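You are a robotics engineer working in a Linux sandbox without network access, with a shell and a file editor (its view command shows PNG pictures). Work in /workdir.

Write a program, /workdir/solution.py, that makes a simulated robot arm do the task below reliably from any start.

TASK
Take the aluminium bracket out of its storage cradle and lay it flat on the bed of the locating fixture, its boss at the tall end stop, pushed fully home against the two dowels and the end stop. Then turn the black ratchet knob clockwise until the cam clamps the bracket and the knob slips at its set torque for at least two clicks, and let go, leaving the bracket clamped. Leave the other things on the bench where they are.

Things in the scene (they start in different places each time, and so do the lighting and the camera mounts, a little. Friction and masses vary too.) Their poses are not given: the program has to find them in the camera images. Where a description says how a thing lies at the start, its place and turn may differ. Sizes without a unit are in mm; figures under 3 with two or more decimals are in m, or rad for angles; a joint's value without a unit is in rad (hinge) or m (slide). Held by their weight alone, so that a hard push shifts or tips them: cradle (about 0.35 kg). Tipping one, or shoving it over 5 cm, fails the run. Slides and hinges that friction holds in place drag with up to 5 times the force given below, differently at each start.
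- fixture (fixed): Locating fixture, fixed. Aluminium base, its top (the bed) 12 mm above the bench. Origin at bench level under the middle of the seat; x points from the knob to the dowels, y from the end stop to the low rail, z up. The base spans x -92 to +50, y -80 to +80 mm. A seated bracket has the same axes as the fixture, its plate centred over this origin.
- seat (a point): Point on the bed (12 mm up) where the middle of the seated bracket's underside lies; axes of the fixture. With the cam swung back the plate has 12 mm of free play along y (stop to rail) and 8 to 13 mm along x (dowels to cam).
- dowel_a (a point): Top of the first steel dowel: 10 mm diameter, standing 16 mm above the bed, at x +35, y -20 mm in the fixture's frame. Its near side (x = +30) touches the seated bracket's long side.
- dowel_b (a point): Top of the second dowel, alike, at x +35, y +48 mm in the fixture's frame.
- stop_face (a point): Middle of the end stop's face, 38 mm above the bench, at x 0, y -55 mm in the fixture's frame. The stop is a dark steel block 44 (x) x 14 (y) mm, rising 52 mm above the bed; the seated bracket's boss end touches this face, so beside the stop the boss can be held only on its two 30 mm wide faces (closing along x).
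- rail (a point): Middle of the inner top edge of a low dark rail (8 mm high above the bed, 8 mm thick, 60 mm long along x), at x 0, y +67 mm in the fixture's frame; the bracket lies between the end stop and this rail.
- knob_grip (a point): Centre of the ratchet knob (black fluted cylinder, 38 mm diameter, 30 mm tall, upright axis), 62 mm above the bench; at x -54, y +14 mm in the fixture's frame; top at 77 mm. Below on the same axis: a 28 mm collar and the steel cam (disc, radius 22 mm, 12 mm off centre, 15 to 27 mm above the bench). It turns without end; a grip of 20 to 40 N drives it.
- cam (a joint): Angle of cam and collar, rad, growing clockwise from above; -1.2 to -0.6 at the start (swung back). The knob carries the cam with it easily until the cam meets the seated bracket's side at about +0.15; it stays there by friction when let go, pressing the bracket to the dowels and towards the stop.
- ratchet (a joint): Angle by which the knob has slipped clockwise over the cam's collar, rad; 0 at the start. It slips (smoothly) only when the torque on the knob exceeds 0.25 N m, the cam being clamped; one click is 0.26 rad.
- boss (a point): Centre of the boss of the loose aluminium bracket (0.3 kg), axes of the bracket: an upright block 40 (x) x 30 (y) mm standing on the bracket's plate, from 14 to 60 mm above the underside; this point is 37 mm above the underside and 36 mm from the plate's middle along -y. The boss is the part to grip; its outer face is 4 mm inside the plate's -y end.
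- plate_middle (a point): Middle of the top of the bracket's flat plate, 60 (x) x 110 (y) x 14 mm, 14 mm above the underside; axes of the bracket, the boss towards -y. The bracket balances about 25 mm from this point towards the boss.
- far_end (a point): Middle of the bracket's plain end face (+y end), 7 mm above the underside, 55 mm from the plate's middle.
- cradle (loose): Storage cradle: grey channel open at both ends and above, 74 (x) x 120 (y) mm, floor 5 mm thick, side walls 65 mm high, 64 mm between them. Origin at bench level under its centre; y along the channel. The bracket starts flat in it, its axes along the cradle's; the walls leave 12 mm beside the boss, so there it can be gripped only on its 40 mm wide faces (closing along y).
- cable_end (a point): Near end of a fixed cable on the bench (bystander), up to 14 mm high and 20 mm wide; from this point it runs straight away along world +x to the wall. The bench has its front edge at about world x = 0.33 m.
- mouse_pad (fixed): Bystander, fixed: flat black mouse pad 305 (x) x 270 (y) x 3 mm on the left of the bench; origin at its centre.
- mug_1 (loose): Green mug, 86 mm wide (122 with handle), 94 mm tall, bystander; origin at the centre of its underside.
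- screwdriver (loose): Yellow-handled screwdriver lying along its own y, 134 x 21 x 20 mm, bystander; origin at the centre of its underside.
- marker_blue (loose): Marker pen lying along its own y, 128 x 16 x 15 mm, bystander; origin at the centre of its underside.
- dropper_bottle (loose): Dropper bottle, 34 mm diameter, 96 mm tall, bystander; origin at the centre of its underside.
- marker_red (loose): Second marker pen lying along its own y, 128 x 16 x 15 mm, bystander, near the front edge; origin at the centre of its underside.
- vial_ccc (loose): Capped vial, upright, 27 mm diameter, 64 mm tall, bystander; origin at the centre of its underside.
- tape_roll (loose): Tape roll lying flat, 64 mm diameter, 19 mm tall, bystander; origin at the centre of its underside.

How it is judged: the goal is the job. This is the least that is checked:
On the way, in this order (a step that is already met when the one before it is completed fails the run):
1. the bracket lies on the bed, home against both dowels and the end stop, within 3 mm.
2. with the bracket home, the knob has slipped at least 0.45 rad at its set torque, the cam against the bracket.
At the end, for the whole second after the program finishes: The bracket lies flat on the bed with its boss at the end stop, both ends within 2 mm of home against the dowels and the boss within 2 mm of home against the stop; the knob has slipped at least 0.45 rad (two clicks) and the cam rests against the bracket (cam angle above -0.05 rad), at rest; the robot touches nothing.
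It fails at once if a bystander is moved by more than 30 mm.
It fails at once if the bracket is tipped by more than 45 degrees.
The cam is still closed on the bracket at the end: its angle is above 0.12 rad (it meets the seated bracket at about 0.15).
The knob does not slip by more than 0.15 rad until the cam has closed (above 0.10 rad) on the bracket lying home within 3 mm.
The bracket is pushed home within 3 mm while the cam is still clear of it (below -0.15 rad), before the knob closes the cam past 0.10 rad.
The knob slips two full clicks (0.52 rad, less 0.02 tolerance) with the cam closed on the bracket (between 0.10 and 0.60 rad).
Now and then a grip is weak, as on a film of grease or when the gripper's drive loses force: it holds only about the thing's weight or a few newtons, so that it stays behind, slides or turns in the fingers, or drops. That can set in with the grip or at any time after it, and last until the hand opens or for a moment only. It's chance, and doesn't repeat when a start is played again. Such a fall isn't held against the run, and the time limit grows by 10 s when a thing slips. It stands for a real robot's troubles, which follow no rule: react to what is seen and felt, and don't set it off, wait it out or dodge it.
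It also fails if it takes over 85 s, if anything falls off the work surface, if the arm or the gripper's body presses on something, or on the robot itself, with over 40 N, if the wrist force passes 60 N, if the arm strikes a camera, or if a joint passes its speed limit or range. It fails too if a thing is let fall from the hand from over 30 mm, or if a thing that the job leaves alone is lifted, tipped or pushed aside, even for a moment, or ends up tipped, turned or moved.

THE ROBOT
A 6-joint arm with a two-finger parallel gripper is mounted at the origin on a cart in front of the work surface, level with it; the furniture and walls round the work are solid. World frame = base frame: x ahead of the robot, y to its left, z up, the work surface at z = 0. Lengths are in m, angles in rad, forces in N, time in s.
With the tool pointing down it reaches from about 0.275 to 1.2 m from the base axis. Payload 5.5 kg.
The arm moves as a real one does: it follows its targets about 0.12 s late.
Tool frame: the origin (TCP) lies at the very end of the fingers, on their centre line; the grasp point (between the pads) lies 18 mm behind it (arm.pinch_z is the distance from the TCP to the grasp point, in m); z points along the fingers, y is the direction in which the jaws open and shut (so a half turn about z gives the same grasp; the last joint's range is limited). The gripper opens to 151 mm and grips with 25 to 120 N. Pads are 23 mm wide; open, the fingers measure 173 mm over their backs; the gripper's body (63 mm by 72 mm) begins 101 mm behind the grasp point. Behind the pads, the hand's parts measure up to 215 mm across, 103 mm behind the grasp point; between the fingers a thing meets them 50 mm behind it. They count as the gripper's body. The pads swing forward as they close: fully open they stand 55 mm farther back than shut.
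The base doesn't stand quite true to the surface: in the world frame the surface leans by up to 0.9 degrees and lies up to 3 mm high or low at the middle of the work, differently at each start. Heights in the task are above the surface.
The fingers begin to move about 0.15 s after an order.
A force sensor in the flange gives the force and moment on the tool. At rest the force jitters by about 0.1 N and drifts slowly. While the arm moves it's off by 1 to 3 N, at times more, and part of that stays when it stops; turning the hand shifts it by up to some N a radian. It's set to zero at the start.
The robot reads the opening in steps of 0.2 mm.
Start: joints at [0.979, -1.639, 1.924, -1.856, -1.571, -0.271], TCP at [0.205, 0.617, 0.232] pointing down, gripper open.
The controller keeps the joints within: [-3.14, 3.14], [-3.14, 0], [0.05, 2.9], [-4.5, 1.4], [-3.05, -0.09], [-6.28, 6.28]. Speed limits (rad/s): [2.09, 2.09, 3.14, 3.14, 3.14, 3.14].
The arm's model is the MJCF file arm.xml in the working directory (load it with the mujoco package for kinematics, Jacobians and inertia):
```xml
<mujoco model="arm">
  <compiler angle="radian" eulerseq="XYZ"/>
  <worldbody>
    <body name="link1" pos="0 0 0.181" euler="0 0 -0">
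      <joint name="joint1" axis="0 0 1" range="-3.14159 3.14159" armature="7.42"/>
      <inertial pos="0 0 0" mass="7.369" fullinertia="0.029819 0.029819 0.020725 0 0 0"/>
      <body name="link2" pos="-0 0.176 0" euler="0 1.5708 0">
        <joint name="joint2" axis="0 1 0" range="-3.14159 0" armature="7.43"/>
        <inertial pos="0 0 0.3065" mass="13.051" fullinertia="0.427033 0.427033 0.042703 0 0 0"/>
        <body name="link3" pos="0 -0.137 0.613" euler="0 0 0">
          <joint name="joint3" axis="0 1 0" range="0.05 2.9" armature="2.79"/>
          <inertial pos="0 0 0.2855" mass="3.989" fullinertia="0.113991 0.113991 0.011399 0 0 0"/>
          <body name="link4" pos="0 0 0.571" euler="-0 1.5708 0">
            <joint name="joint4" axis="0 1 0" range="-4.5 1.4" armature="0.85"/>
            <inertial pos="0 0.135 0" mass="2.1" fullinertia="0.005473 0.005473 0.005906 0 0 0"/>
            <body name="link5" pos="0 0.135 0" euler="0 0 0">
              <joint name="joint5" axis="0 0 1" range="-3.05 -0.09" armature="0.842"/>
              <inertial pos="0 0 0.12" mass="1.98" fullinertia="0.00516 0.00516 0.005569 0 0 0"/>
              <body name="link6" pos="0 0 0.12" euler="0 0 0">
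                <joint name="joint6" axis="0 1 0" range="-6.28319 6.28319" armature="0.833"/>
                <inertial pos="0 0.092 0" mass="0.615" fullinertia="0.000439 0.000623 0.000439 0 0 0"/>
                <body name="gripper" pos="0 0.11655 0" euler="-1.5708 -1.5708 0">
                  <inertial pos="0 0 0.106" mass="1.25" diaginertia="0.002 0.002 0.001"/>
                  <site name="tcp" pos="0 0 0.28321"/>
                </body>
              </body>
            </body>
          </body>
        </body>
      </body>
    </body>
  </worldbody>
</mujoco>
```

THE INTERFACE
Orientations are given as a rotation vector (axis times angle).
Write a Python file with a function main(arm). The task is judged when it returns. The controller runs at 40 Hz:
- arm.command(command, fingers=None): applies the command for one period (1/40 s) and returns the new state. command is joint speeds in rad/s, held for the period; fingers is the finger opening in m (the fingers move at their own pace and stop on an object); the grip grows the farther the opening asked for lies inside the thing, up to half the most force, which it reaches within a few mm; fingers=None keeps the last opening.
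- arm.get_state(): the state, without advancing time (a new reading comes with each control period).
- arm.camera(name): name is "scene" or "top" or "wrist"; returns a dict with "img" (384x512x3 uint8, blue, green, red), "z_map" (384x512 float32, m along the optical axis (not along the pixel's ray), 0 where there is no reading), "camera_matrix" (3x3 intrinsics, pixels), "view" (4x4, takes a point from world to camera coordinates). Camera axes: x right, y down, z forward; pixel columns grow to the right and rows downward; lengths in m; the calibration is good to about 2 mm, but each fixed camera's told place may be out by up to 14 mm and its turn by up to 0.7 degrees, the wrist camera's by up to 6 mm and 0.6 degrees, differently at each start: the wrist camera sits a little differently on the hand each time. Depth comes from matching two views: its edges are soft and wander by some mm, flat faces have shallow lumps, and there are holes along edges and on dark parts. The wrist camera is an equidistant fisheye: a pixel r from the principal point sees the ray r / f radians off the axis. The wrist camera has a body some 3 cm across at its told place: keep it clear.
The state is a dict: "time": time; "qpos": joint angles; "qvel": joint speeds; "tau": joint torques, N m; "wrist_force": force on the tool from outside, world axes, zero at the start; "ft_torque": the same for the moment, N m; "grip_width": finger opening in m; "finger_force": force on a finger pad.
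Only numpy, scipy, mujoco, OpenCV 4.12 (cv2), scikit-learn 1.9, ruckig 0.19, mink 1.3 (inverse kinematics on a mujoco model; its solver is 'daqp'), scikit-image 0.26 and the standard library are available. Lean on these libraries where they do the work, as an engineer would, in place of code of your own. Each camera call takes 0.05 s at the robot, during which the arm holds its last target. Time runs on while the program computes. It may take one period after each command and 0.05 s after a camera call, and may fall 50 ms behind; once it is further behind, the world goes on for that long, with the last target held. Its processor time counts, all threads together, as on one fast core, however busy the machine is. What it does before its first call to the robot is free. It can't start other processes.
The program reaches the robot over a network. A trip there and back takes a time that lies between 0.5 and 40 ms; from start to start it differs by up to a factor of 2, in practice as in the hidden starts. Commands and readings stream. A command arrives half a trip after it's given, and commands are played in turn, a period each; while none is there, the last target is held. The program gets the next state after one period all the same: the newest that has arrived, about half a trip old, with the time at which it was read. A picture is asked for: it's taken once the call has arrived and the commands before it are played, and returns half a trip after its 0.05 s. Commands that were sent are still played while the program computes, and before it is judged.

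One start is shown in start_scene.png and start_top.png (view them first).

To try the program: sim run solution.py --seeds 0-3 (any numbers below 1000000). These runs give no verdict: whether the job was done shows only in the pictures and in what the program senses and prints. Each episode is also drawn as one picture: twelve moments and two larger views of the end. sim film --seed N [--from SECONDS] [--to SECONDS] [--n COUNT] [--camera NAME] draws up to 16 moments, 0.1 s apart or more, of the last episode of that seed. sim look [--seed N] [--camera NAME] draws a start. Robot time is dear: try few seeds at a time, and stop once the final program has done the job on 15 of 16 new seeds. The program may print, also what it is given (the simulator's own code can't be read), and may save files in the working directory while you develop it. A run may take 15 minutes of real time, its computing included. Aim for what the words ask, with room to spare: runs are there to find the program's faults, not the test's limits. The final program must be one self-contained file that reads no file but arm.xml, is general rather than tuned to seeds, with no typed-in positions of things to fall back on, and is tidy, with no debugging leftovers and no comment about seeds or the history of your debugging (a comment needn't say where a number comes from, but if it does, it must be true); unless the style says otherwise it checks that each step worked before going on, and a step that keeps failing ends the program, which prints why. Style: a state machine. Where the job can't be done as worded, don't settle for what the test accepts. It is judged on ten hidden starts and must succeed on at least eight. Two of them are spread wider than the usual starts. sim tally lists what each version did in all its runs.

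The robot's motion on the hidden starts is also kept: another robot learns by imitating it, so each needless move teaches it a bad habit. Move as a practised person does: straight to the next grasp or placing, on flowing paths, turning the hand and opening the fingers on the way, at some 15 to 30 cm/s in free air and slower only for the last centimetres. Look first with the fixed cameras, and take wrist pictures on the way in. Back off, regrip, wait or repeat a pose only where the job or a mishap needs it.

View /workdir/start_scene.png

View /workdir/start_top.png

```bash
cd /workdir; ls -la; cat arm.xml; sim --help; sim run --help; sim look --help; sim film --help; nproc; python -V
```

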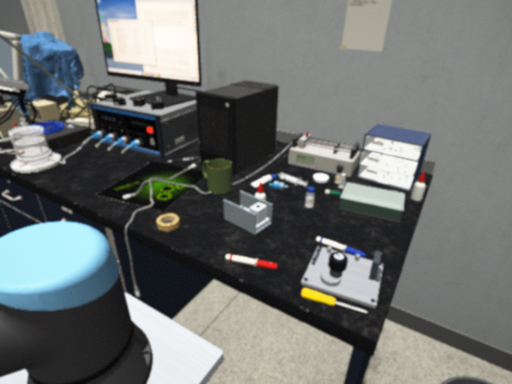

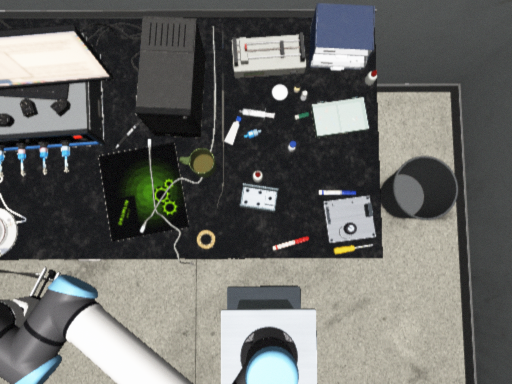

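```text
total 636
drwxr-xr-x  3 agent agent   4096 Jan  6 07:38 .
drwxr-xr-x 23 root  root    4096 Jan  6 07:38 ..
-rw-r--r--  1 agent agent   1917 Jan  1  1970 arm.xml
drwxr-xr-x  2 agent agent   4096 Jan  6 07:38 pics
-rw-r--r--  1 agent agent 298111 Jan  1  1970 start_scene.png
-rw-r--r--  1 agent agent 331836 Jan  1  1970 start_top.png
<mujoco model="arm">
  <compiler angle="radian" eulerseq="XYZ"/>
  <worldbody>
    <body name="link1" pos="0 0 0.181" euler="0 0 -0">
      <joint name="joint1" axis="0 0 1" range="-3.14159 3.14159" armature="7.42"/>
      <inertial pos="0 0 0" mass="7.369" fullinertia="0.029819 0.029819 0.020725 0 0 0"/>
      <body name="link2" pos="-0 0.176 0" euler="0 1.5708 0">
        <joint name="joint2" axis="0 1 0" range="-3.14159 0" armature="7.43"/>
        <inertial pos="0 0 0.3065" mass="13.051" fullinertia="0.427033 0.427033 0.042703 0 0 0"/>
        <body name="link3" pos="0 -0.137 0.613" euler="0 0 0">
          <joint name="joint3" axis="0 1 0" range="0.05 2.9" armature="2.79"/>
          <inertial pos="0 0 0.2855" mass="3.989" fullinertia="0.113991 0.113991 0.011399 0 0 0"/>
          <body name="link4" pos="0 0 0.571" euler="-0 1.5708 0">
            <joint name="joint4" axis="0 1 0" range="-4.5 1.4" armature="0.85"/>
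            <inertial pos="0 0.135 0" mass="2.1" fullinertia="0.005473 0.005473 0.005906 0 0 0"/>
            <body name="link5" pos="0 0.135 0" euler="0 0 0">
              <joint name="joint5" axis="0 0 1" range="-3.05 -0.09" armature="0.842"/>
              <inertial pos="0 0 0.12" mass="1.98" fullinertia="0.00516 0.00516 0.005569 0 0 0"/>
              <body name="link6" pos="0 0 0.12" euler="0 0 0">
                <joint name="joint6" axis="0 1 0" range="-6.28319 6.28319" armature="0.833"/>
                <inertial pos="0 0.092 0" mass="0.615" fullinertia="0.000439 0.000623 0.000439 0 0 0"/>
                <body name="gripper" pos="0 0.11655 0" euler="-1.5708 -1.5708 0">
                  <inertial pos="0 0 0.106" mass="1.25" diaginertia="0.002 0.002 0.001"/>
                  <site name="tcp" pos="0 0 0.28321"/>
                </body>
              </body>
            </body>
          </body>
        </body>
      </body>
    </body>
  </worldbody>
</mujoco>usage: sim [-h] {run,look,film,tally} ...

positional arguments:
  {run,look,film,tally}

options:
  -h, --help            show this help message and exit
usage: sim run [-h] [--seeds SEEDS] [--film] program

positional arguments:
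  program

options:
  -h, --help     show this help message and exit
  --seeds SEEDS
  --film
usage: sim look [-h] [--seed SEED] [--camera CAMERA]

options:
  -h, --help       show this help message and exit
  --seed SEED
  --camera CAMERA
usage: sim film [-h] [--seed SEED] [--from START] [--to STOP] [--n N]
                [--camera CAMERA]

options:
  -h, --help       show this help message and exit
  --seed SEED
  --from START
  --to STOP
  --n N
  --camera CAMERA
4
Python 3.13.15
```

```bash
cd /workdir; mkdir -p data; cat > cap.py <<'E'
import numpy as np, pickle, os, time
def main(arm):
    d={'state':arm.get_state(),'pinch':arm.pinch_z}
    for n in ('top','scene','wrist'):
        d[n]=arm.camera(n)
    d['top2']=arm.camera('top')
    print(d['state'], arm.pinch_z, [a for a in dir(arm) if a[0]!='_'])
    for n in ('top','scene','wrist'): print(n,d[n]['camera_matrix'],np.linalg.inv(d[n]['view']).round(4))
    k=len(os.listdir('data'))
    pickle.dump(d,open(f'data/s{k}_{int(time.time()*1000)%100000}.pkl','wb'))
E
time sim run cap.py --seeds 0-3; ls data pics
```

```text
seed 0: ran (1.55 s)
  peaks (forces smoothed over 0.04 s; joint_speed as a share of its limit): {'wrist_N': 0.04, 'joint_speed': 0.0}
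  printed:
    {'time': 0.0, 'qpos': array([ 0.97899045, -1.63870517,  1.92421814, -1.85629641, -1.57079988,
           -0.2710249 ]), 'qvel': array([ 1.02852480e-03, -5.92898005e-04, -2.01270129e-03, -1.10461479e-03,
           -1.76762231e-03, -5.90184248e-05]), 'tau': array([ 2.50265835e-02, -4.10348967e+01, -4.70874043e+01, -4.51421069e+00,
           -1.82293455e-02,  2.15082275e-03]), 'wrist_force': array([0., 0., 0.]), 'ft_torque': array([-8.51185966e-05, -1.19764585e-03,  7.24468429e-04]), 'finger_force': 0.0, 'grip_width': 0.15075} 0.018 ['MotionError', 'camera', 'command', 'get_state', 'pinch_z']
    top [[469.22237415   0.         253.49426948]
     [  0.         469.22237415 194.91173299]
     [  0.           0.           1.        ]] [[-0.003  -0.9949  0.1006  0.3967]
     [-1.      0.0038  0.007   0.0466]
     [-0.0074 -0.1005 -0.9949  1.6195]
     [ 0.      0.      0.      1.    ]]
    scene [[328.07222427   0.         253.0062542 ]
     [  0.         328.07222427 197.1448236 ]
     [  0.           0.           1.        ]] [[ 0.5087 -0.4454  0.7368 -0.1537]
     [-0.8599 -0.2209  0.4602 -0.4021]
     [-0.0422 -0.8676 -0.4954  0.5275]
     [ 0.      0.      0.      1.    ]]
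    wrist [[347.84512862   0.         257.71093958]
     [  0.         347.84512862 186.51731368]
     [  0.           0.           1.        ]] [[ 9.490e-01 -2.938e-01 -1.145e-01  2.289e-01]
     [-3.153e-01 -8.844e-01 -3.442e-01  7.124e-01]
     [-1.000e-04  3.627e-01 -9.319e-01  4.552e-01]
     [ 0.000e+00  0.000e+00  0.000e+00  1.000e+00]]
seed 1: ran (1.54 s)
  peaks (forces smoothed over 0.04 s; joint_speed as a share of its limit): {'wrist_N': 0.04, 'joint_speed': 0.0}
  printed:
    {'time': 0.0, 'qpos': array([ 0.97900195, -1.6386945 ,  1.92420201, -1.85630797, -1.57079676,
           -0.2709942 ]), 'qvel': array([-2.91268764e-04,  3.85979213e-04, -2.07317824e-03, -7.69264559e-05,
            2.48261470e-03,  1.86150458e-03]), 'tau': array([-6.70648776e-01, -3.98419939e+01, -4.73062646e+01, -4.55847748e+00,
           -2.80012311e-02,  5.02508254e-03]), 'wrist_force': array([0., 0., 0.]), 'ft_torque': array([0.0138814 , 0.00925373, 0.00523066]), 'finger_force': 0.0, 'grip_width': 0.15075} 0.018 ['MotionError', 'camera', 'command', 'get_state', 'pinch_z']
    top [[469.22237415   0.         253.49426948]
     [  0.         469.22237415 194.91173299]
     [  0.           0.           1.        ]] [[-1.9000e-02 -9.9750e-01  6.8400e-02  4.0610e-01]
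     [-9.9980e-01  1.9000e-02 -6.0000e-04  5.3700e-02]
     [-7.0000e-04 -6.8400e-02 -9.9770e-01  1.6075e+00]
     [ 0.0000e+00  0.0000e+00  0.0000e+00  1.0000e+00]]
    scene [[328.07222427   0.         253.0062542 ]
     [  0.         328.07222427 197.1448236 ]
     [  0.           0.           1.        ]] [[ 0.5222 -0.4334  0.7345 -0.1277]
     [-0.8527 -0.2531  0.4569 -0.3765]
     [-0.0121 -0.8649 -0.5017  0.5319]
     [ 0.      0.      0.      1.    ]]
    wrist [[347.84512862   0.         257.71093958]
     [  0.         347.84512862 186.51731368]
     [  0.           0.           1.        ]] [[ 9.490e-01 -2.938e-01 -1.145e-01  2.289e-01]
     [-3.153e-01 -8.844e-01 -3.442e-01  7.124e-01]
     [-1.000e-04  3.627e-01 -9.319e-01  4.552e-01]
     [ 0.000e+00  0.000e+00  0.000e+00  1.000e+00]]
seed 2: ran (1.54 s)
  peaks (forces smoothed over 0.04 s; joint_speed as a share of its limit): {'wrist_N': 0.03, 'joint_speed': 0.0}
  printed:
    {'time': 0.0, 'qpos': array([ 0.97901751, -1.63869405,  1.92420944, -1.85629752, -1.57080938,
           -0.27098503]), 'qvel': array([-0.00053991, -0.00097384,  0.00138823,  0.00071184,  0.00190139,
           -0.00166771]), 'tau': array([ 1.90606934e-01, -4.13201211e+01, -4.70324742e+01, -4.50430552e+00,
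           -1.38381958e-02, -3.78231795e-03]), 'wrist_force': array([0., 0., 0.]), 'ft_torque': array([-0.0002131 ,  0.00201666,  0.00152075]), 'finger_force': 0.0, 'grip_width': 0.15075} 0.018 ['MotionError', 'camera', 'command', 'get_state', 'pinch_z']
    top [[469.22237415   0.         253.49426948]
     [  0.         469.22237415 194.91173299]
     [  0.           0.           1.        ]] [[-0.0305 -0.994   0.1051  0.3751]
     [-0.9994  0.0323  0.015   0.024 ]
     [-0.0183 -0.1046 -0.9943  1.6425]
     [ 0.      0.      0.      1.    ]]
    scene [[328.07222427   0.         253.0062542 ]
     [  0.         328.07222427 197.1448236 ]
     [  0.           0.           1.        ]] [[ 0.5218 -0.4267  0.7386 -0.1625]
     [-0.853  -0.2502  0.4581 -0.397 ]
     [-0.0107 -0.8691 -0.4946  0.522 ]
     [ 0.      0.      0.      1.    ]]
    wrist [[347.84512862   0.         257.71093958]
     [  0.         347.84512862 186.51731368]
     [  0.           0.           1.        ]] [[ 9.490e-01 -2.938e-01 -1.145e-01  2.289e-01]
     [-3.153e-01 -8.844e-01 -3.442e-01  7.124e-01]
     [-1.000e-04  3.627e-01 -9.319e-01  4.553e-01]
     [ 0.000e+00  0.000e+00  0.000e+00  1.000e+00]]
seed 3: ran (1.56 s)
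  peaks (forces smoothed over 0.04 s; joint_speed as a share of its limit): {'wrist_N': 0.04, 'joint_speed': 0.0}
  printed:
    {'time': 0.0, 'qpos': array([ 0.97900638, -1.63869621,  1.92419788, -1.85629869, -1.570781  ,
           -0.27100036]), 'qvel': array([-0.00095199,  0.00103093,  0.00024587,  0.00067659, -0.0004812 ,
           -0.00112558]), 'tau': array([ 7.91481985e-01, -4.14780315e+01, -4.70038173e+01, -4.49211073e+00,
            3.08647778e-02, -7.36015699e-04]), 'wrist_force': array([0., 0., 0.]), 'ft_torque': array([-0.01092805,  0.00171163,  0.00833073]), 'finger_force': 0.0, 'grip_width': 0.15075} 0.018 ['MotionError', 'camera', 'command', 'get_state', 'pinch_z']
    top [[469.22237415   0.         253.49426948]
     [  0.         469.22237415 194.91173299]
     [  0.           0.           1.        ]] [[-1.2200e-02 -9.9470e-01  1.0170e-01  3.6940e-01]
     [-9.9990e-01  1.2400e-02  1.5000e-03  3.4100e-02]
     [-2.7000e-03 -1.0170e-01 -9.9480e-01  1.6321e+00]
     [ 0.0000e+00  0.0000e+00  0.0000e+00  1.0000e+00]]
    scene [[328.07222427   0.         253.0062542 ]
     [  0.         328.07222427 197.1448236 ]
     [  0.           0.           1.        ]] [[ 0.5527 -0.3876  0.7378 -0.1567]
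     [-0.8328 -0.2897  0.4717 -0.3803]
     [ 0.0309 -0.8751 -0.4829  0.5193]
     [ 0.      0.      0.      1.    ]]
    wrist [[347.84512862   0.         257.71093958]
     [  0.         347.84512862 186.51731368]
     [  0.           0.           1.        ]] [[ 9.490e-01 -2.938e-01 -1.145e-01  2.289e-01]
     [-3.153e-01 -8.844e-01 -3.442e-01  7.124e-01]
     [-1.000e-04  3.627e-01 -9.319e-01  4.552e-01]
     [ 0.000e+00  0.000e+00  0.000e+00  1.000e+00]]
4 run
data:
s0_28803.pkl
s1_28895.pkl
s2_28934.pkl
s3_29134.pkl

pics:

real	0m11.320s
user	0m0.044s
sys	0m0.008s
```

```bash
cd /workdir; ls pics; cat > v1.py <<'E'
import numpy as np, pickle, glob, cv2
def cloud(c):
    K=c['camera_matrix'];z=c['z_map'];v,u=np.mgrid[:384,:512]
    P=np.stack([(u-K[0,2])/K[0,0]*z,(v-K[1,2])/K[1,1]*z,z],-1)
    T=np.linalg.inv(c['view']);return P@T[:3,:3].T+T[:3,3]
rows=[]
for f in sorted(glob.glob('data/s*.pkl')):
    d=pickle.load(open(f,'rb'));c=d['top'];P=cloud(c)
    h=cv2.applyColorMap(np.clip((P[...,2]+.02)/.12*255,0,255).astype('u1'),cv2.COLORMAP_TURBO);h[c['z_map']==0]=0
    s=np.s_[120:280,160:400]
    rows.append(np.hstack([cv2.resize(c['img'][s],None,fx=3,fy=3,interpolation=cv2.INTER_CUBIC),cv2.resize(h[s],None,fx=3,fy=3,interpolation=0)]))
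cv2.imwrite('o.png',np.vstack(rows))
rows=[]
for n in ('scene','wrist'):
    c=d[n];P=cloud(c)
    h=cv2.applyColorMap(np.clip((P[...,2]+.02)/.12*255 if n=='scene' else c['z_map']*400,0,255).astype('u1'),cv2.COLORMAP_TURBO);h[c['z_map']==0]=0
    rows.append(np.hstack([c['img'],h]))
cv2.imwrite('o2.png',cv2.resize(np.vstack(rows),None,fx=1.5,fy=1.5))
E
python v1.py
```

View /workdir/o.png

View /workdir/o2.png

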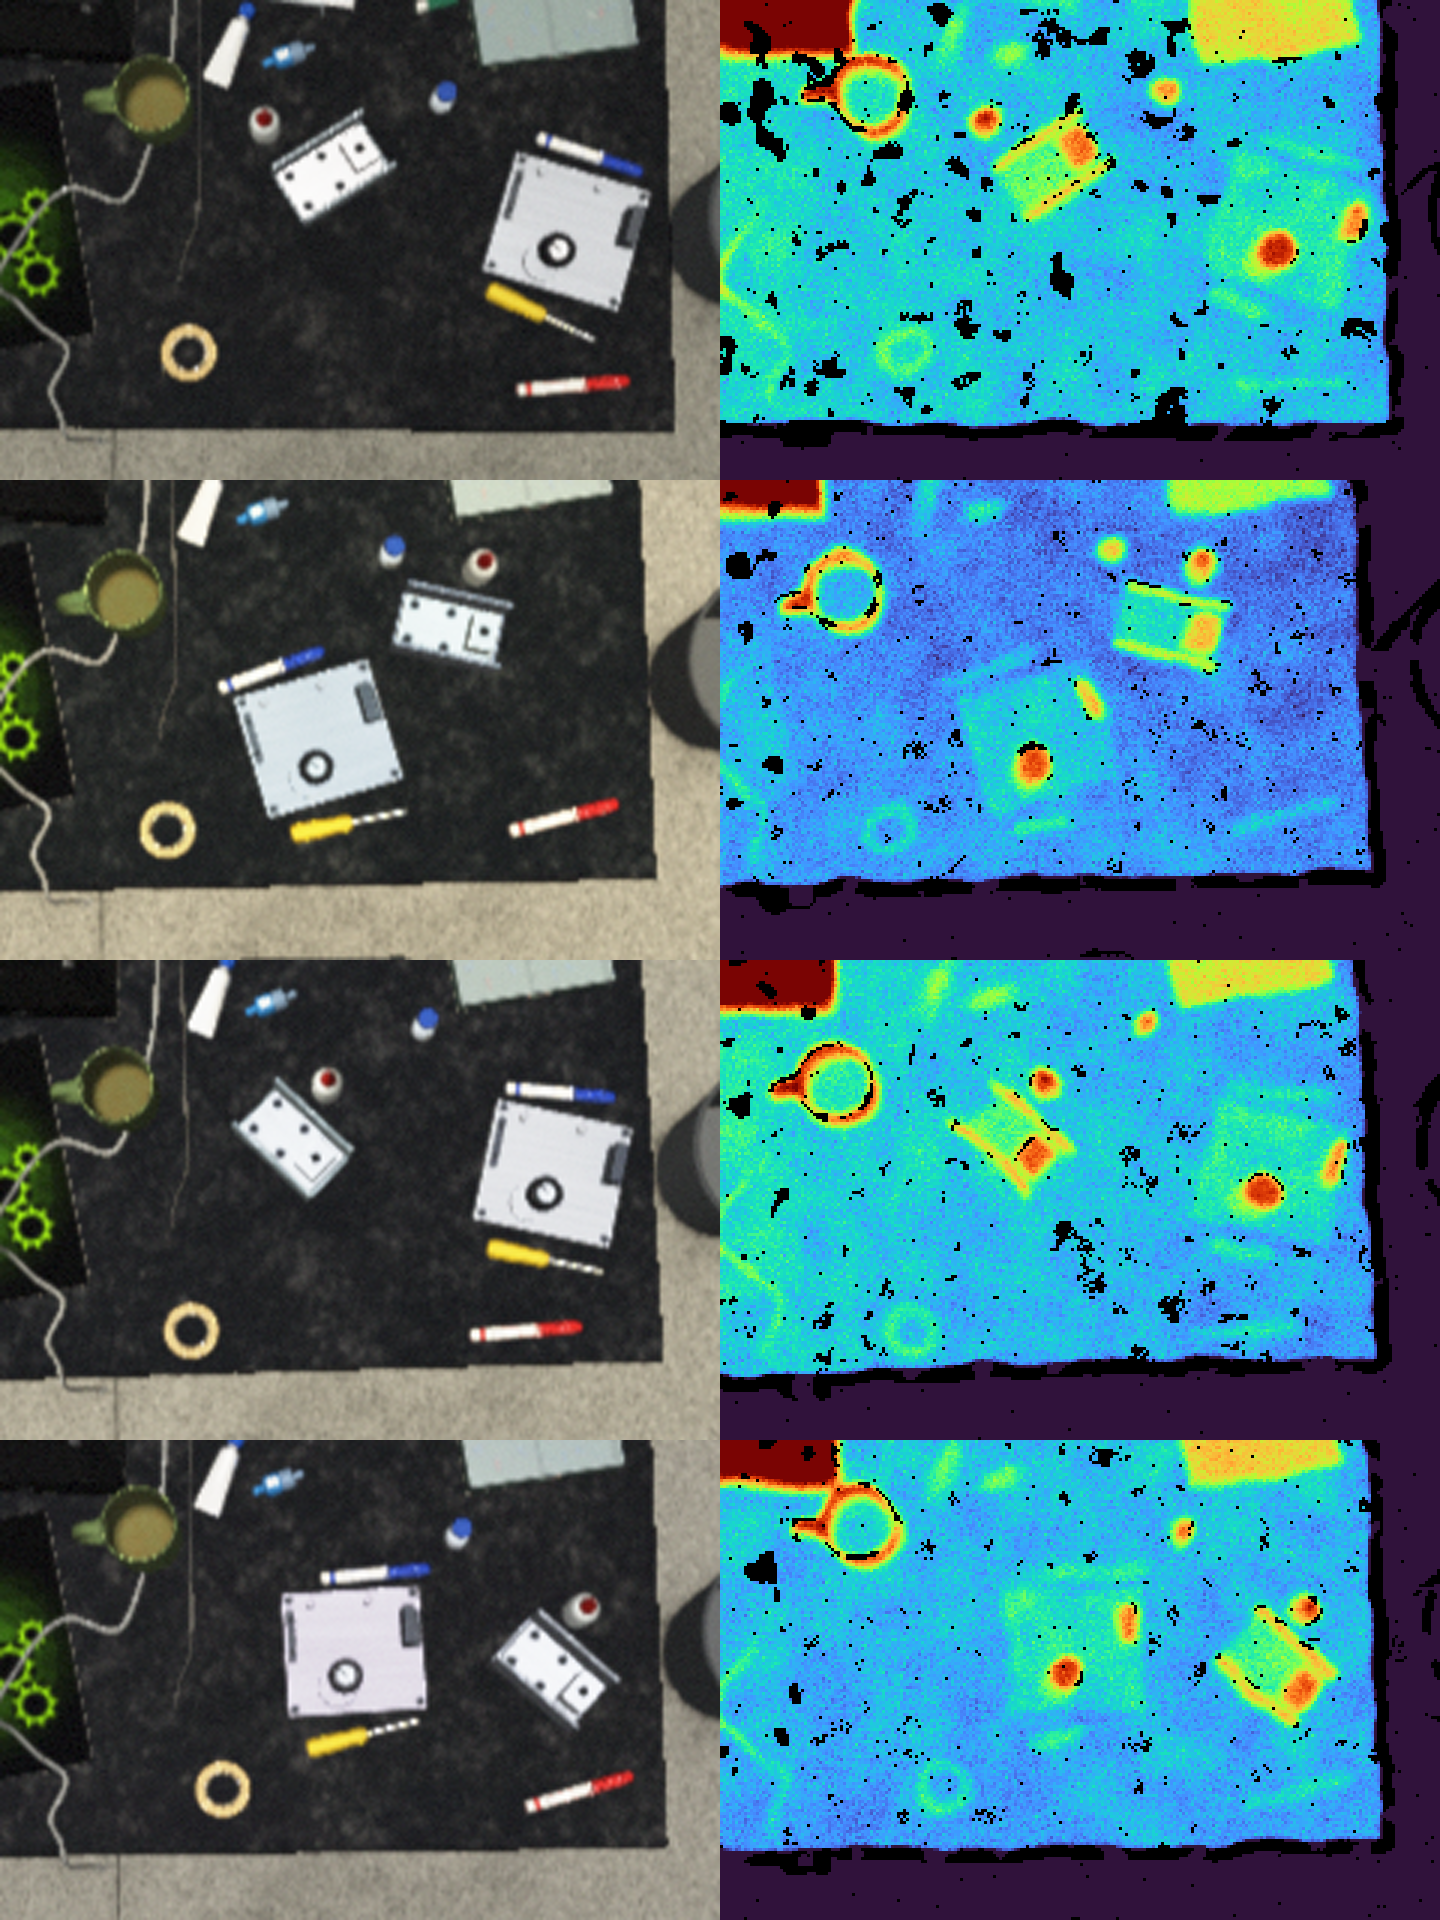

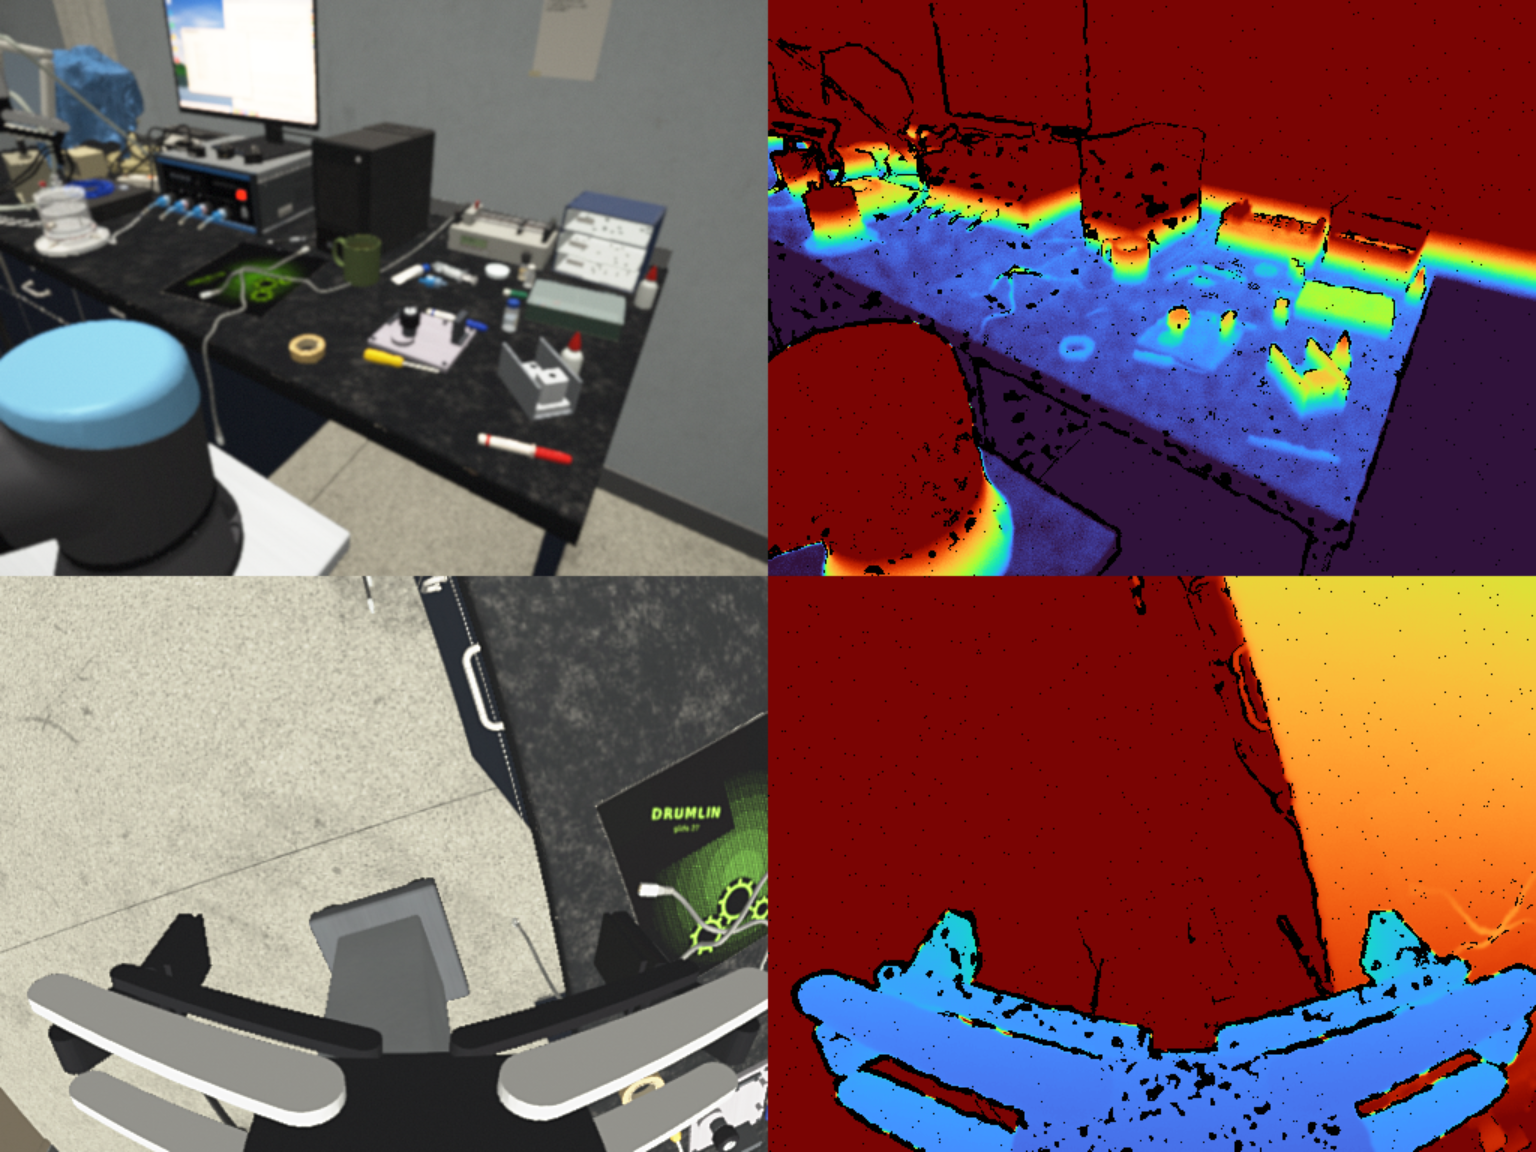

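```bash
cd /workdir; sed -i '/print/d; s/^    for n in (.top.,.scene.,.wrist.): print.*//' cap.py; cat cap.py; sim run cap.py --seeds 4-11 | grep -c ran; cat > v2.py <<'E'
import numpy as np, pickle, glob, cv2, mujoco
fs=sorted(glob.glob('data/s*.pkl'),key=lambda f:int(f[6:].split('_')[0]))
D=[pickle.load(open(f,'rb')) for f in fs]
m=mujoco.MjModel.from_xml_path('arm.xml');d=mujoco.MjData(m);d.qpos[:]=D[0]['state']['qpos'];mujoco.mj_kinematics(m,d)
T=np.eye(4);T[:3,:3]=d.site_xmat[0].reshape(3,3);T[:3,3]=d.site_xpos[0];print(T.round(4));print((np.linalg.inv(T)@np.linalg.inv(D[0]['wrist']['view'])).round(5))
cv2.imwrite('o.png',np.vstack([np.hstack([cv2.resize(x['wrist']['img'][190:],None,fx=1.8,fy=1.8) for x in D[i:i+2]]) for i in (0,2,4,6)]))
cv2.imwrite('o2.png',np.vstack([np.hstack([cv2.resize(x['top']['img'][100:280,160:400],None,fx=2,fy=2) for x in D[i:i+4]]) for i in (4,8)]))
print(fs)
E
python v2.py
```

View /workdir/o.png

View /workdir/o2.png

```text
import numpy as np, pickle, os, time
def main(arm):
    d={'state':arm.get_state(),'pinch':arm.pinch_z}
    for n in ('top','scene','wrist'):
        d[n]=arm.camera(n)
    d['top2']=arm.camera('top')
    k=len(os.listdir('data'))
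    pickle.dump(d,open(f'data/s{k}_{int(time.time()*1000)%100000}.pkl','wb'))
8
[[ 0.3153  0.949  -0.      0.205 ]
 [ 0.949  -0.3153 -0.      0.6168]
 [-0.      0.     -1.      0.232 ]
 [ 0.      0.      0.      1.    ]]
[[-4.0000e-05 -9.3191e-01 -3.6268e-01  9.8250e-02]
 [ 1.0000e+00  1.0000e-05 -1.5000e-04 -7.4400e-03]
 [ 1.4000e-04 -3.6268e-01  9.3191e-01 -2.2325e-01]
 [ 0.0000e+00  0.0000e+00  0.0000e+00  1.0000e+00]]
['data/s0_28803.pkl', 'data/s1_28895.pkl', 'data/s2_28934.pkl', 'data/s3_29134.pkl', 'data/s4_40182.pkl', 'data/s5_40434.pkl', 'data/s6_40452.pkl', 'data/s7_40536.pkl', 'data/s8_47929.pkl', 'data/s9_47933.pkl', 'data/s10_47963.pkl', 'data/s11_48762.pkl']
```

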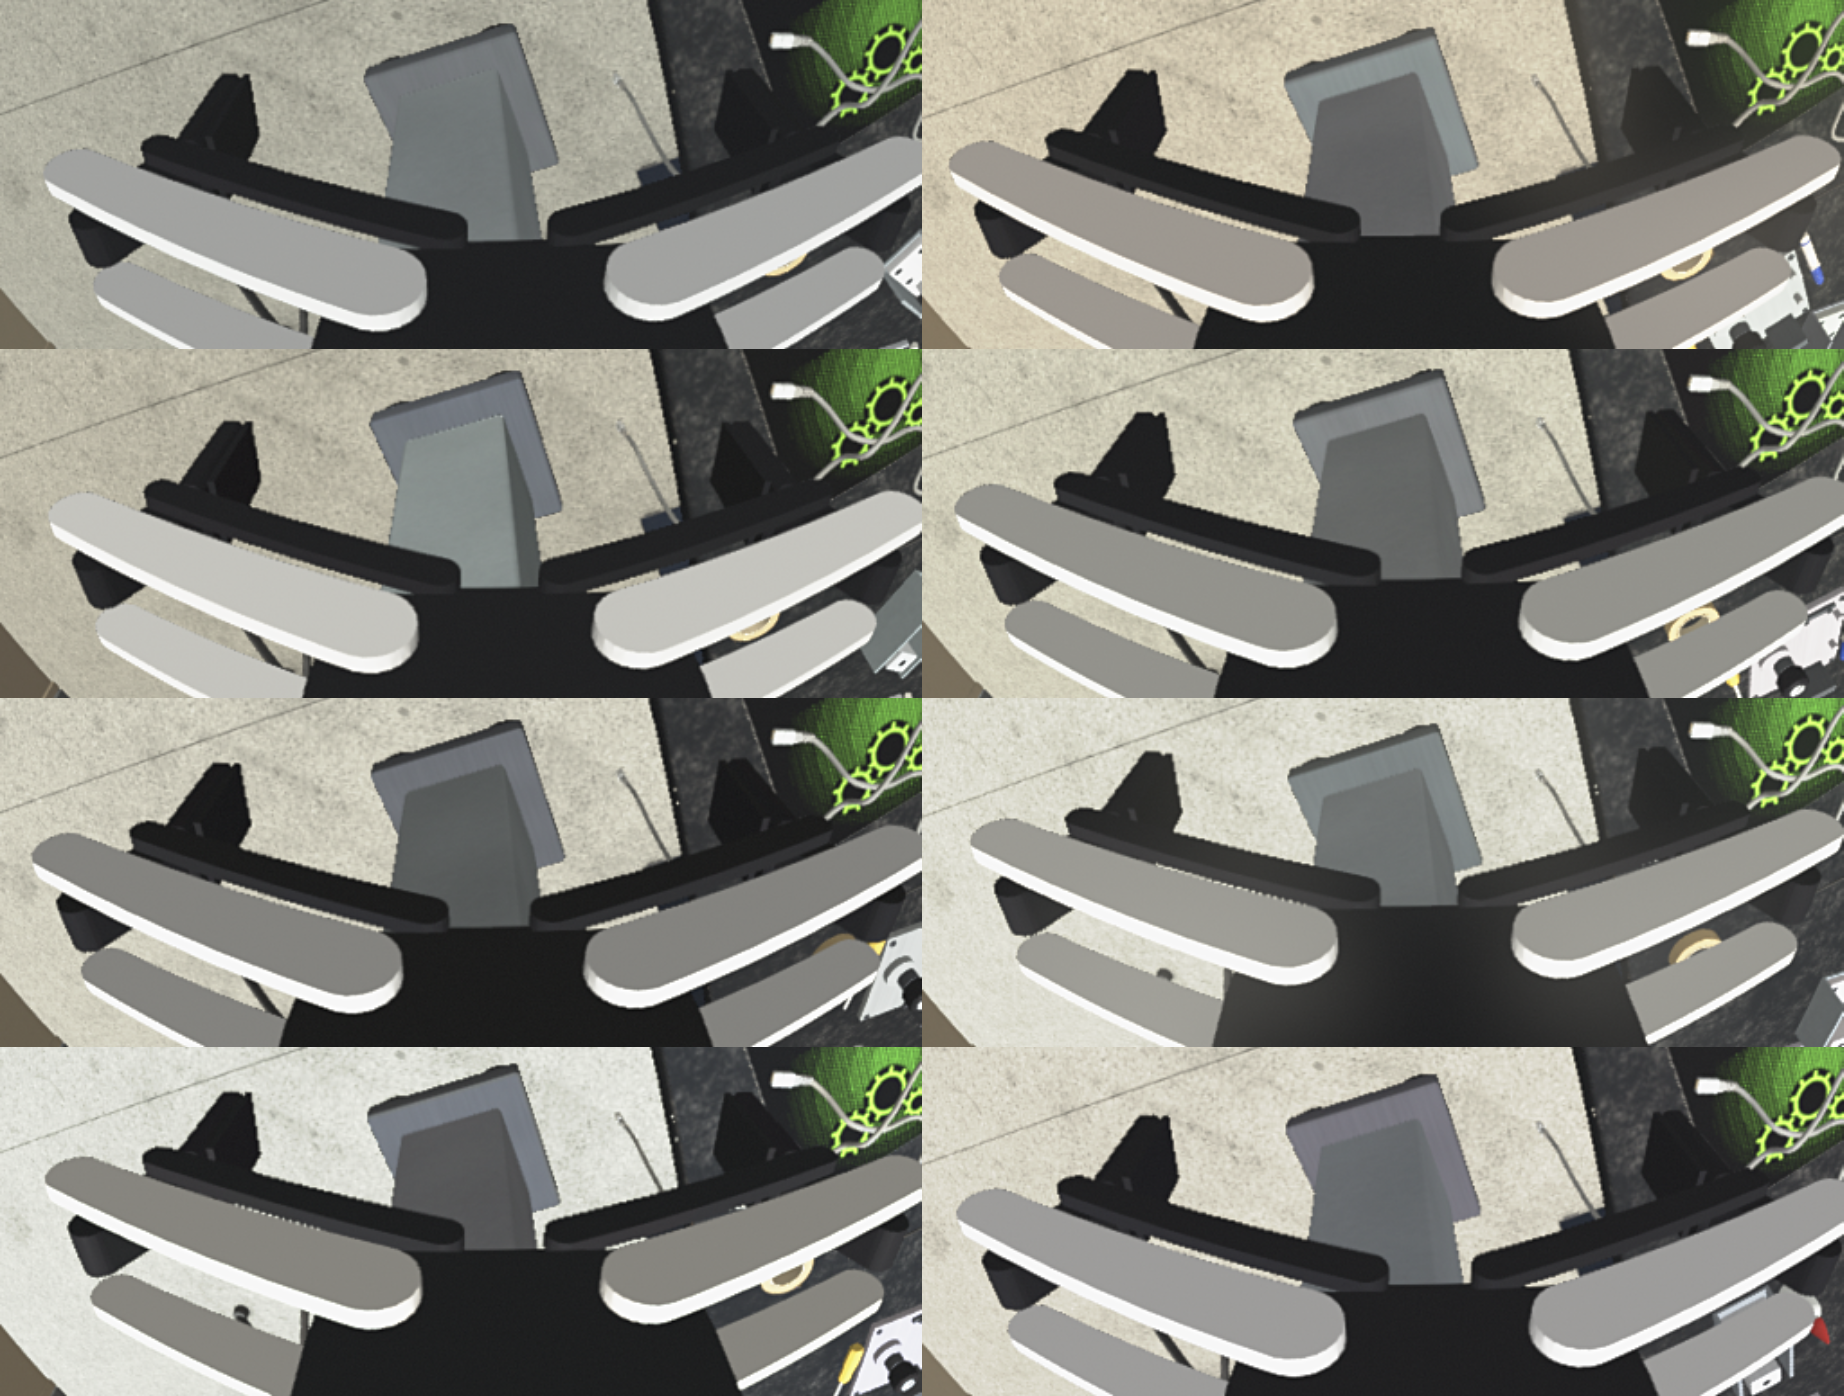

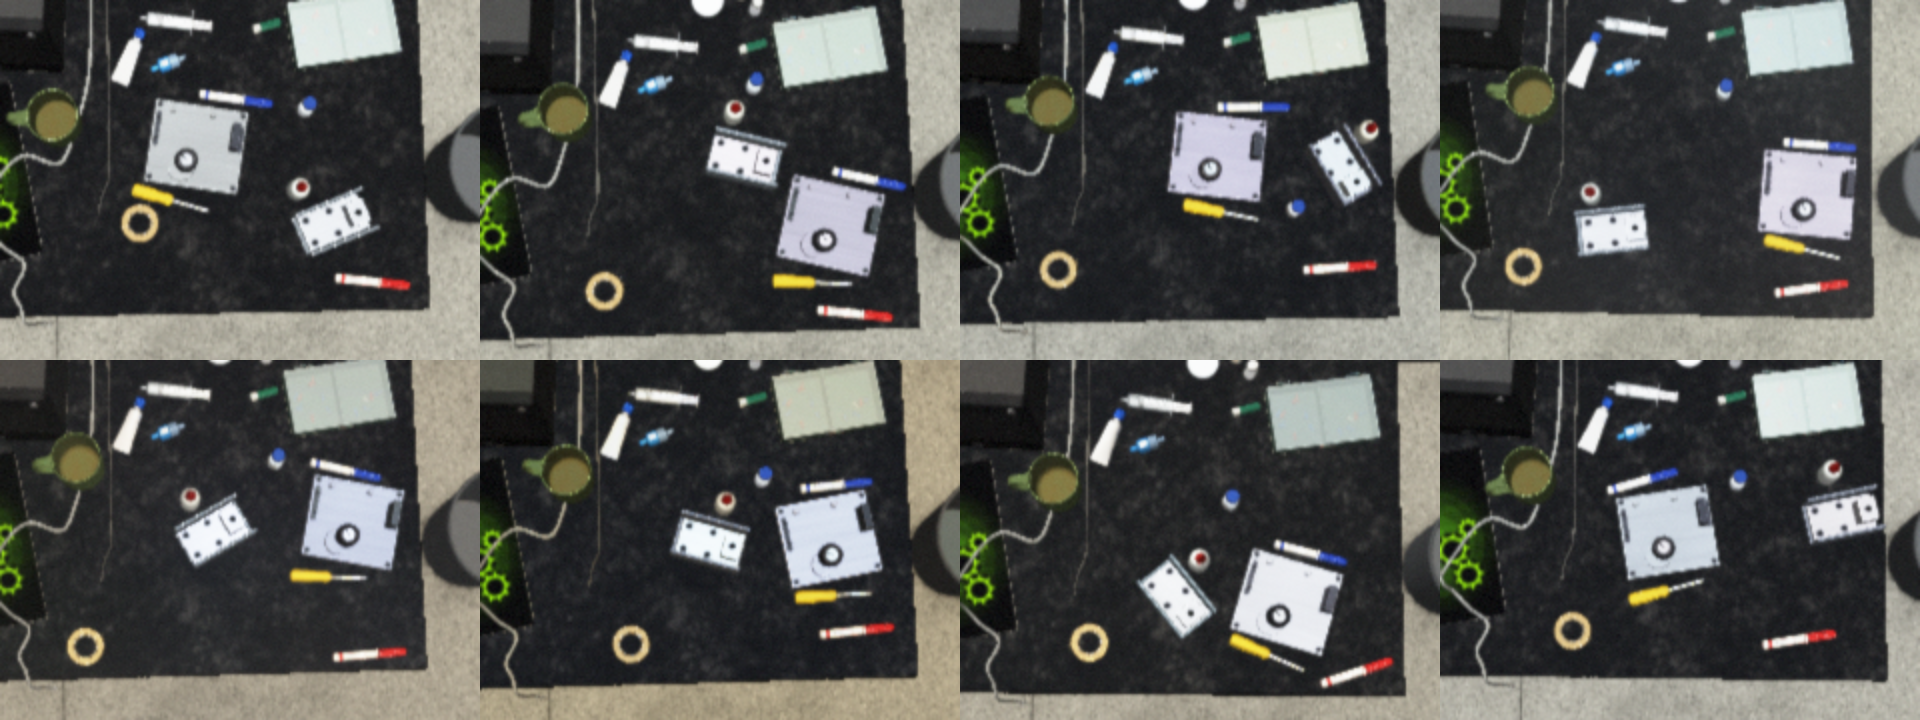

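```bash
cd /workdir; cat > base.py <<'E'
import numpy as np, cv2, mujoco, ruckig
from scipy import ndimage
from scipy.spatial.transform import Rotation
MM=1e-3
DT=1/40
def rot_z(a):
    c,s=np.cos(a),np.sin(a); return np.array([[c,-s,0],[s,c,0],[0,0,1.]])
def frame(p,R=np.eye(3)):
    T=np.eye(4);T[:3,:3]=R;T[:3,3]=p;return T
def apply(T,p): return np.asarray(p)@T[:3,:3].T+T[:3,3]
def yaw_of(T): return np.arctan2(T[1,0],T[0,0])
def wrap(a,period=2*np.pi): return (a+period/2)%period-period/2
class Picture:
    def __init__(s,shot,fisheye):
        s.fisheye=fisheye;s.K=shot['camera_matrix'];s.z=shot['z_map'];s.img=shot['img']
        s.grey=cv2.cvtColor(shot['img'],cv2.COLOR_BGR2GRAY).astype(np.float32)
        s.pose=np.linalg.inv(shot['view'])
    def rays(s,uv):
        xy=(uv-s.K[:2,2])/s.K[0,0]
        if s.fisheye:
            r=np.maximum(np.linalg.norm(xy,axis=-1,keepdims=True),1e-9);xy=xy*np.tan(r)/r
        return np.concatenate([xy,np.ones_like(xy[...,:1])],-1)
    def pixels(s,p):
        xy=p[...,:2]/p[...,2:]
        if s.fisheye:
            r=np.maximum(np.linalg.norm(xy,axis=-1,keepdims=True),1e-9);xy=xy*np.arctan(r)/r
        return xy*s.K[0,0]+s.K[:2,2]
    def cloud(s,step=1):
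        v,u=np.mgrid[:384:step,:512:step];z=s.z[v,u];ok=z>0
        return apply(s.pose,s.rays(np.stack([u[ok],v[ok]],-1).astype(float))*z[ok,None]),s.grey[v,u][ok]
def bench_plane(P):
    P=P[(abs(P[:,2])<.05)&(P[:,0]>.36)&(P[:,0]<.9)&(abs(P[:,1])<.45)][::3]
    A=np.c_[P[:,:2],np.ones(len(P))];c=np.array([0,0,np.median(P[:,2])])
    for tol in (.015,.01,.006,.005,.004):
        k=abs(A@c-P[:,2])<tol;c=np.linalg.lstsq(A[k],P[k,2],rcond=None)[0]
    return c
CELL=.004
def plan_view(P,g,plane,lo,hi):
    h=P[:,2]-P[:,:2]@plane[:2]-plane[2]
    shape=np.ceil((np.array(hi)-lo)/CELL).astype(int)
    ij=np.round((P[:,:2]-lo)/CELL).astype(int)
    k=np.flatnonzero((ij>=0).all(1)&(ij<shape).all(1));k=k[np.argsort(h[k])]
    M=np.full((*shape,2),np.nan,np.float32);M[ij[k,0],ij[k,1]]=np.c_[h[k],g[k]]
    idx=ndimage.distance_transform_edt(np.isnan(M[...,0]),return_distances=False,return_indices=True)
    M=M[idx[0],idx[1]]
    bright=np.clip((M[...,1]-60)/80,0,1)*(M[...,0]>-.03)
    return np.dstack([np.clip(M[...,0],0,.1)/.04,bright]).astype(np.float32)
# x0,x1,y0,y1,height,bright,weight_h,weight_b
FIX=[(-102,60,-90,90,0,0,.5,.7),(-92,50,-80,80,12,1,1,1),(-22,22,-69,-55,55,0,1.5,1),(-30,30,67,75,18,.2,1,1),(-71,-37,-3,31,75,.3,1.5,.5)]
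CRA=[(-47,47,-70,70,0,0,.7,.7),(-37,37,-60,60,50,.7,.7,.3),(-30,30,-55,55,22,1,1,1),(-20,20,-51,-21,63,1,1.5,1)]
def search(M,lo,patches,step=np.radians(7.5)):
    n=int(np.ceil(max(np.hypot(max(map(abs,p[:2])),max(map(abs,p[2:4]))) for p in patches)*MM/CELL))
    grid=np.stack(np.mgrid[-n:n+1,-n:n+1],-1)*CELL/MM
    res=[]
    for a in np.arange(-np.pi,np.pi,step):
        x,y=np.moveaxis(grid@rot_z(a)[:2,:2],-1,0)
        t=np.zeros((*x.shape,4),np.float32)
        for x0,x1,y0,y1,h,b,wh,wb in patches: t[(x>=x0)&(x<=x1)&(y>=y0)&(y<=y1)]=h/40,b,wh,wb
        t=cv2.GaussianBlur(t,(3,3),0)
        w=t[...,2:];T=t[...,:2]
        c=sum(cv2.filter2D(M[...,i]**2,-1,w[...,i].copy())-2*cv2.filter2D(M[...,i],-1,w[...,i]*T[...,i]) for i in (0,1))
        c=(c+(w*T*T).sum())/w.sum()
        i=np.unravel_index(c.argmin(),c.shape);res.append((c[i],a,np.array(lo)+np.array(i)*CELL))
    return sorted(res,key=lambda r:r[0])
E
cat > t1.py <<'E'
from base import *
import pickle,glob,time
fs=sorted(glob.glob('data/s*.pkl'),key=lambda f:int(f[6:].split('_')[0]))
ims=[]
for f in fs:
    d=pickle.load(open(f,'rb'));t=time.process_time();p=Picture(d['top'],False);P,g=p.cloud();pl=bench_plane(P);lo=(.28,-.55)
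    M=plan_view(P,g,pl,lo,(.98,.45));o=[]
    for pa in (FIX,CRA):
        r=search(M,lo,pa);b=r[0];alt=[x for x in r if abs(wrap(x[1]-b[1]))>.6 or np.linalg.norm(x[2]-b[2])>.03][0]
        o.append(f'{b[0]:.3f} alt {alt[0]:.3f} {np.degrees(b[1]):.0f} {b[2].round(3)}')
    print(f,pl.round(3),o,round(time.process_time()-t,2))
E
python t1.py
```

```text
data/s0_28803.pkl [-0.005  0.01   0.015] ['0.049 alt 0.149 -15 [ 0.572 -0.27 ]', '0.059 alt 0.141 30 [0.624 0.002]'] 1.9
data/s1_28895.pkl [-0.017  0.01   0.011] ['0.041 alt 0.142 15 [0.5   0.018]', '0.063 alt 0.157 -15 [ 0.6   -0.138]'] 1.56
data/s2_28934.pkl [0.006 0.017 0.009] ['0.043 alt 0.145 -15 [ 0.572 -0.27 ]', '0.061 alt 0.140 -45 [0.6   0.034]'] 1.5
data/s3_29134.pkl [0.013 0.    0.002] ['0.048 alt 0.140 -0 [ 0.572 -0.046]', '0.089 alt 0.148 -45 [ 0.524 -0.274]'] 1.56
data/s4_40182.pkl [ 0.015  0.015 -0.009] ['0.039 alt 0.154 -8 [0.632 0.002]', '0.054 alt 0.152 22 [ 0.476 -0.226]'] 1.96
data/s5_40434.pkl [-0.014  0.001  0.004] ['0.048 alt 0.143 -15 [ 0.508 -0.238]', '0.088 alt 0.141 -23 [ 0.604 -0.09 ]'] 1.99
data/s6_40452.pkl [-0.     0.015 -0.007] ['0.044 alt 0.156 -8 [ 0.628 -0.082]', '0.103 alt 0.140 -60 [ 0.58  -0.294]'] 1.94
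data/s7_40536.pkl [-0.01  -0.003  0.008] ['0.053 alt 0.139 -0 [ 0.556 -0.282]', '0.067 alt 0.147 7 [0.464 0.058]'] 2.04
data/s8_47929.pkl [-0.015  0.017  0.007] ['0.056 alt 0.162 -8 [ 0.6   -0.262]', '0.050 alt 0.139 30 [ 0.568 -0.018]'] 1.55
data/s9_47933.pkl [-0.003 -0.001  0.014] ['0.053 alt 0.151 7 [ 0.584 -0.25 ]', '0.069 alt 0.145 -15 [ 0.56  -0.046]'] 1.67
data/s10_47963.pkl [-0.001 -0.001 -0.001] ['0.039 alt 0.143 -15 [ 0.484 -0.194]', '0.050 alt 0.155 -53 [ 0.468 -0.002]'] 1.8
data/s11_48762.pkl [-0.007 -0.004  0.009] ['0.037 alt 0.148 7 [ 0.608 -0.002]', '0.068 alt 0.147 15 [ 0.616 -0.306]'] 1.91
```

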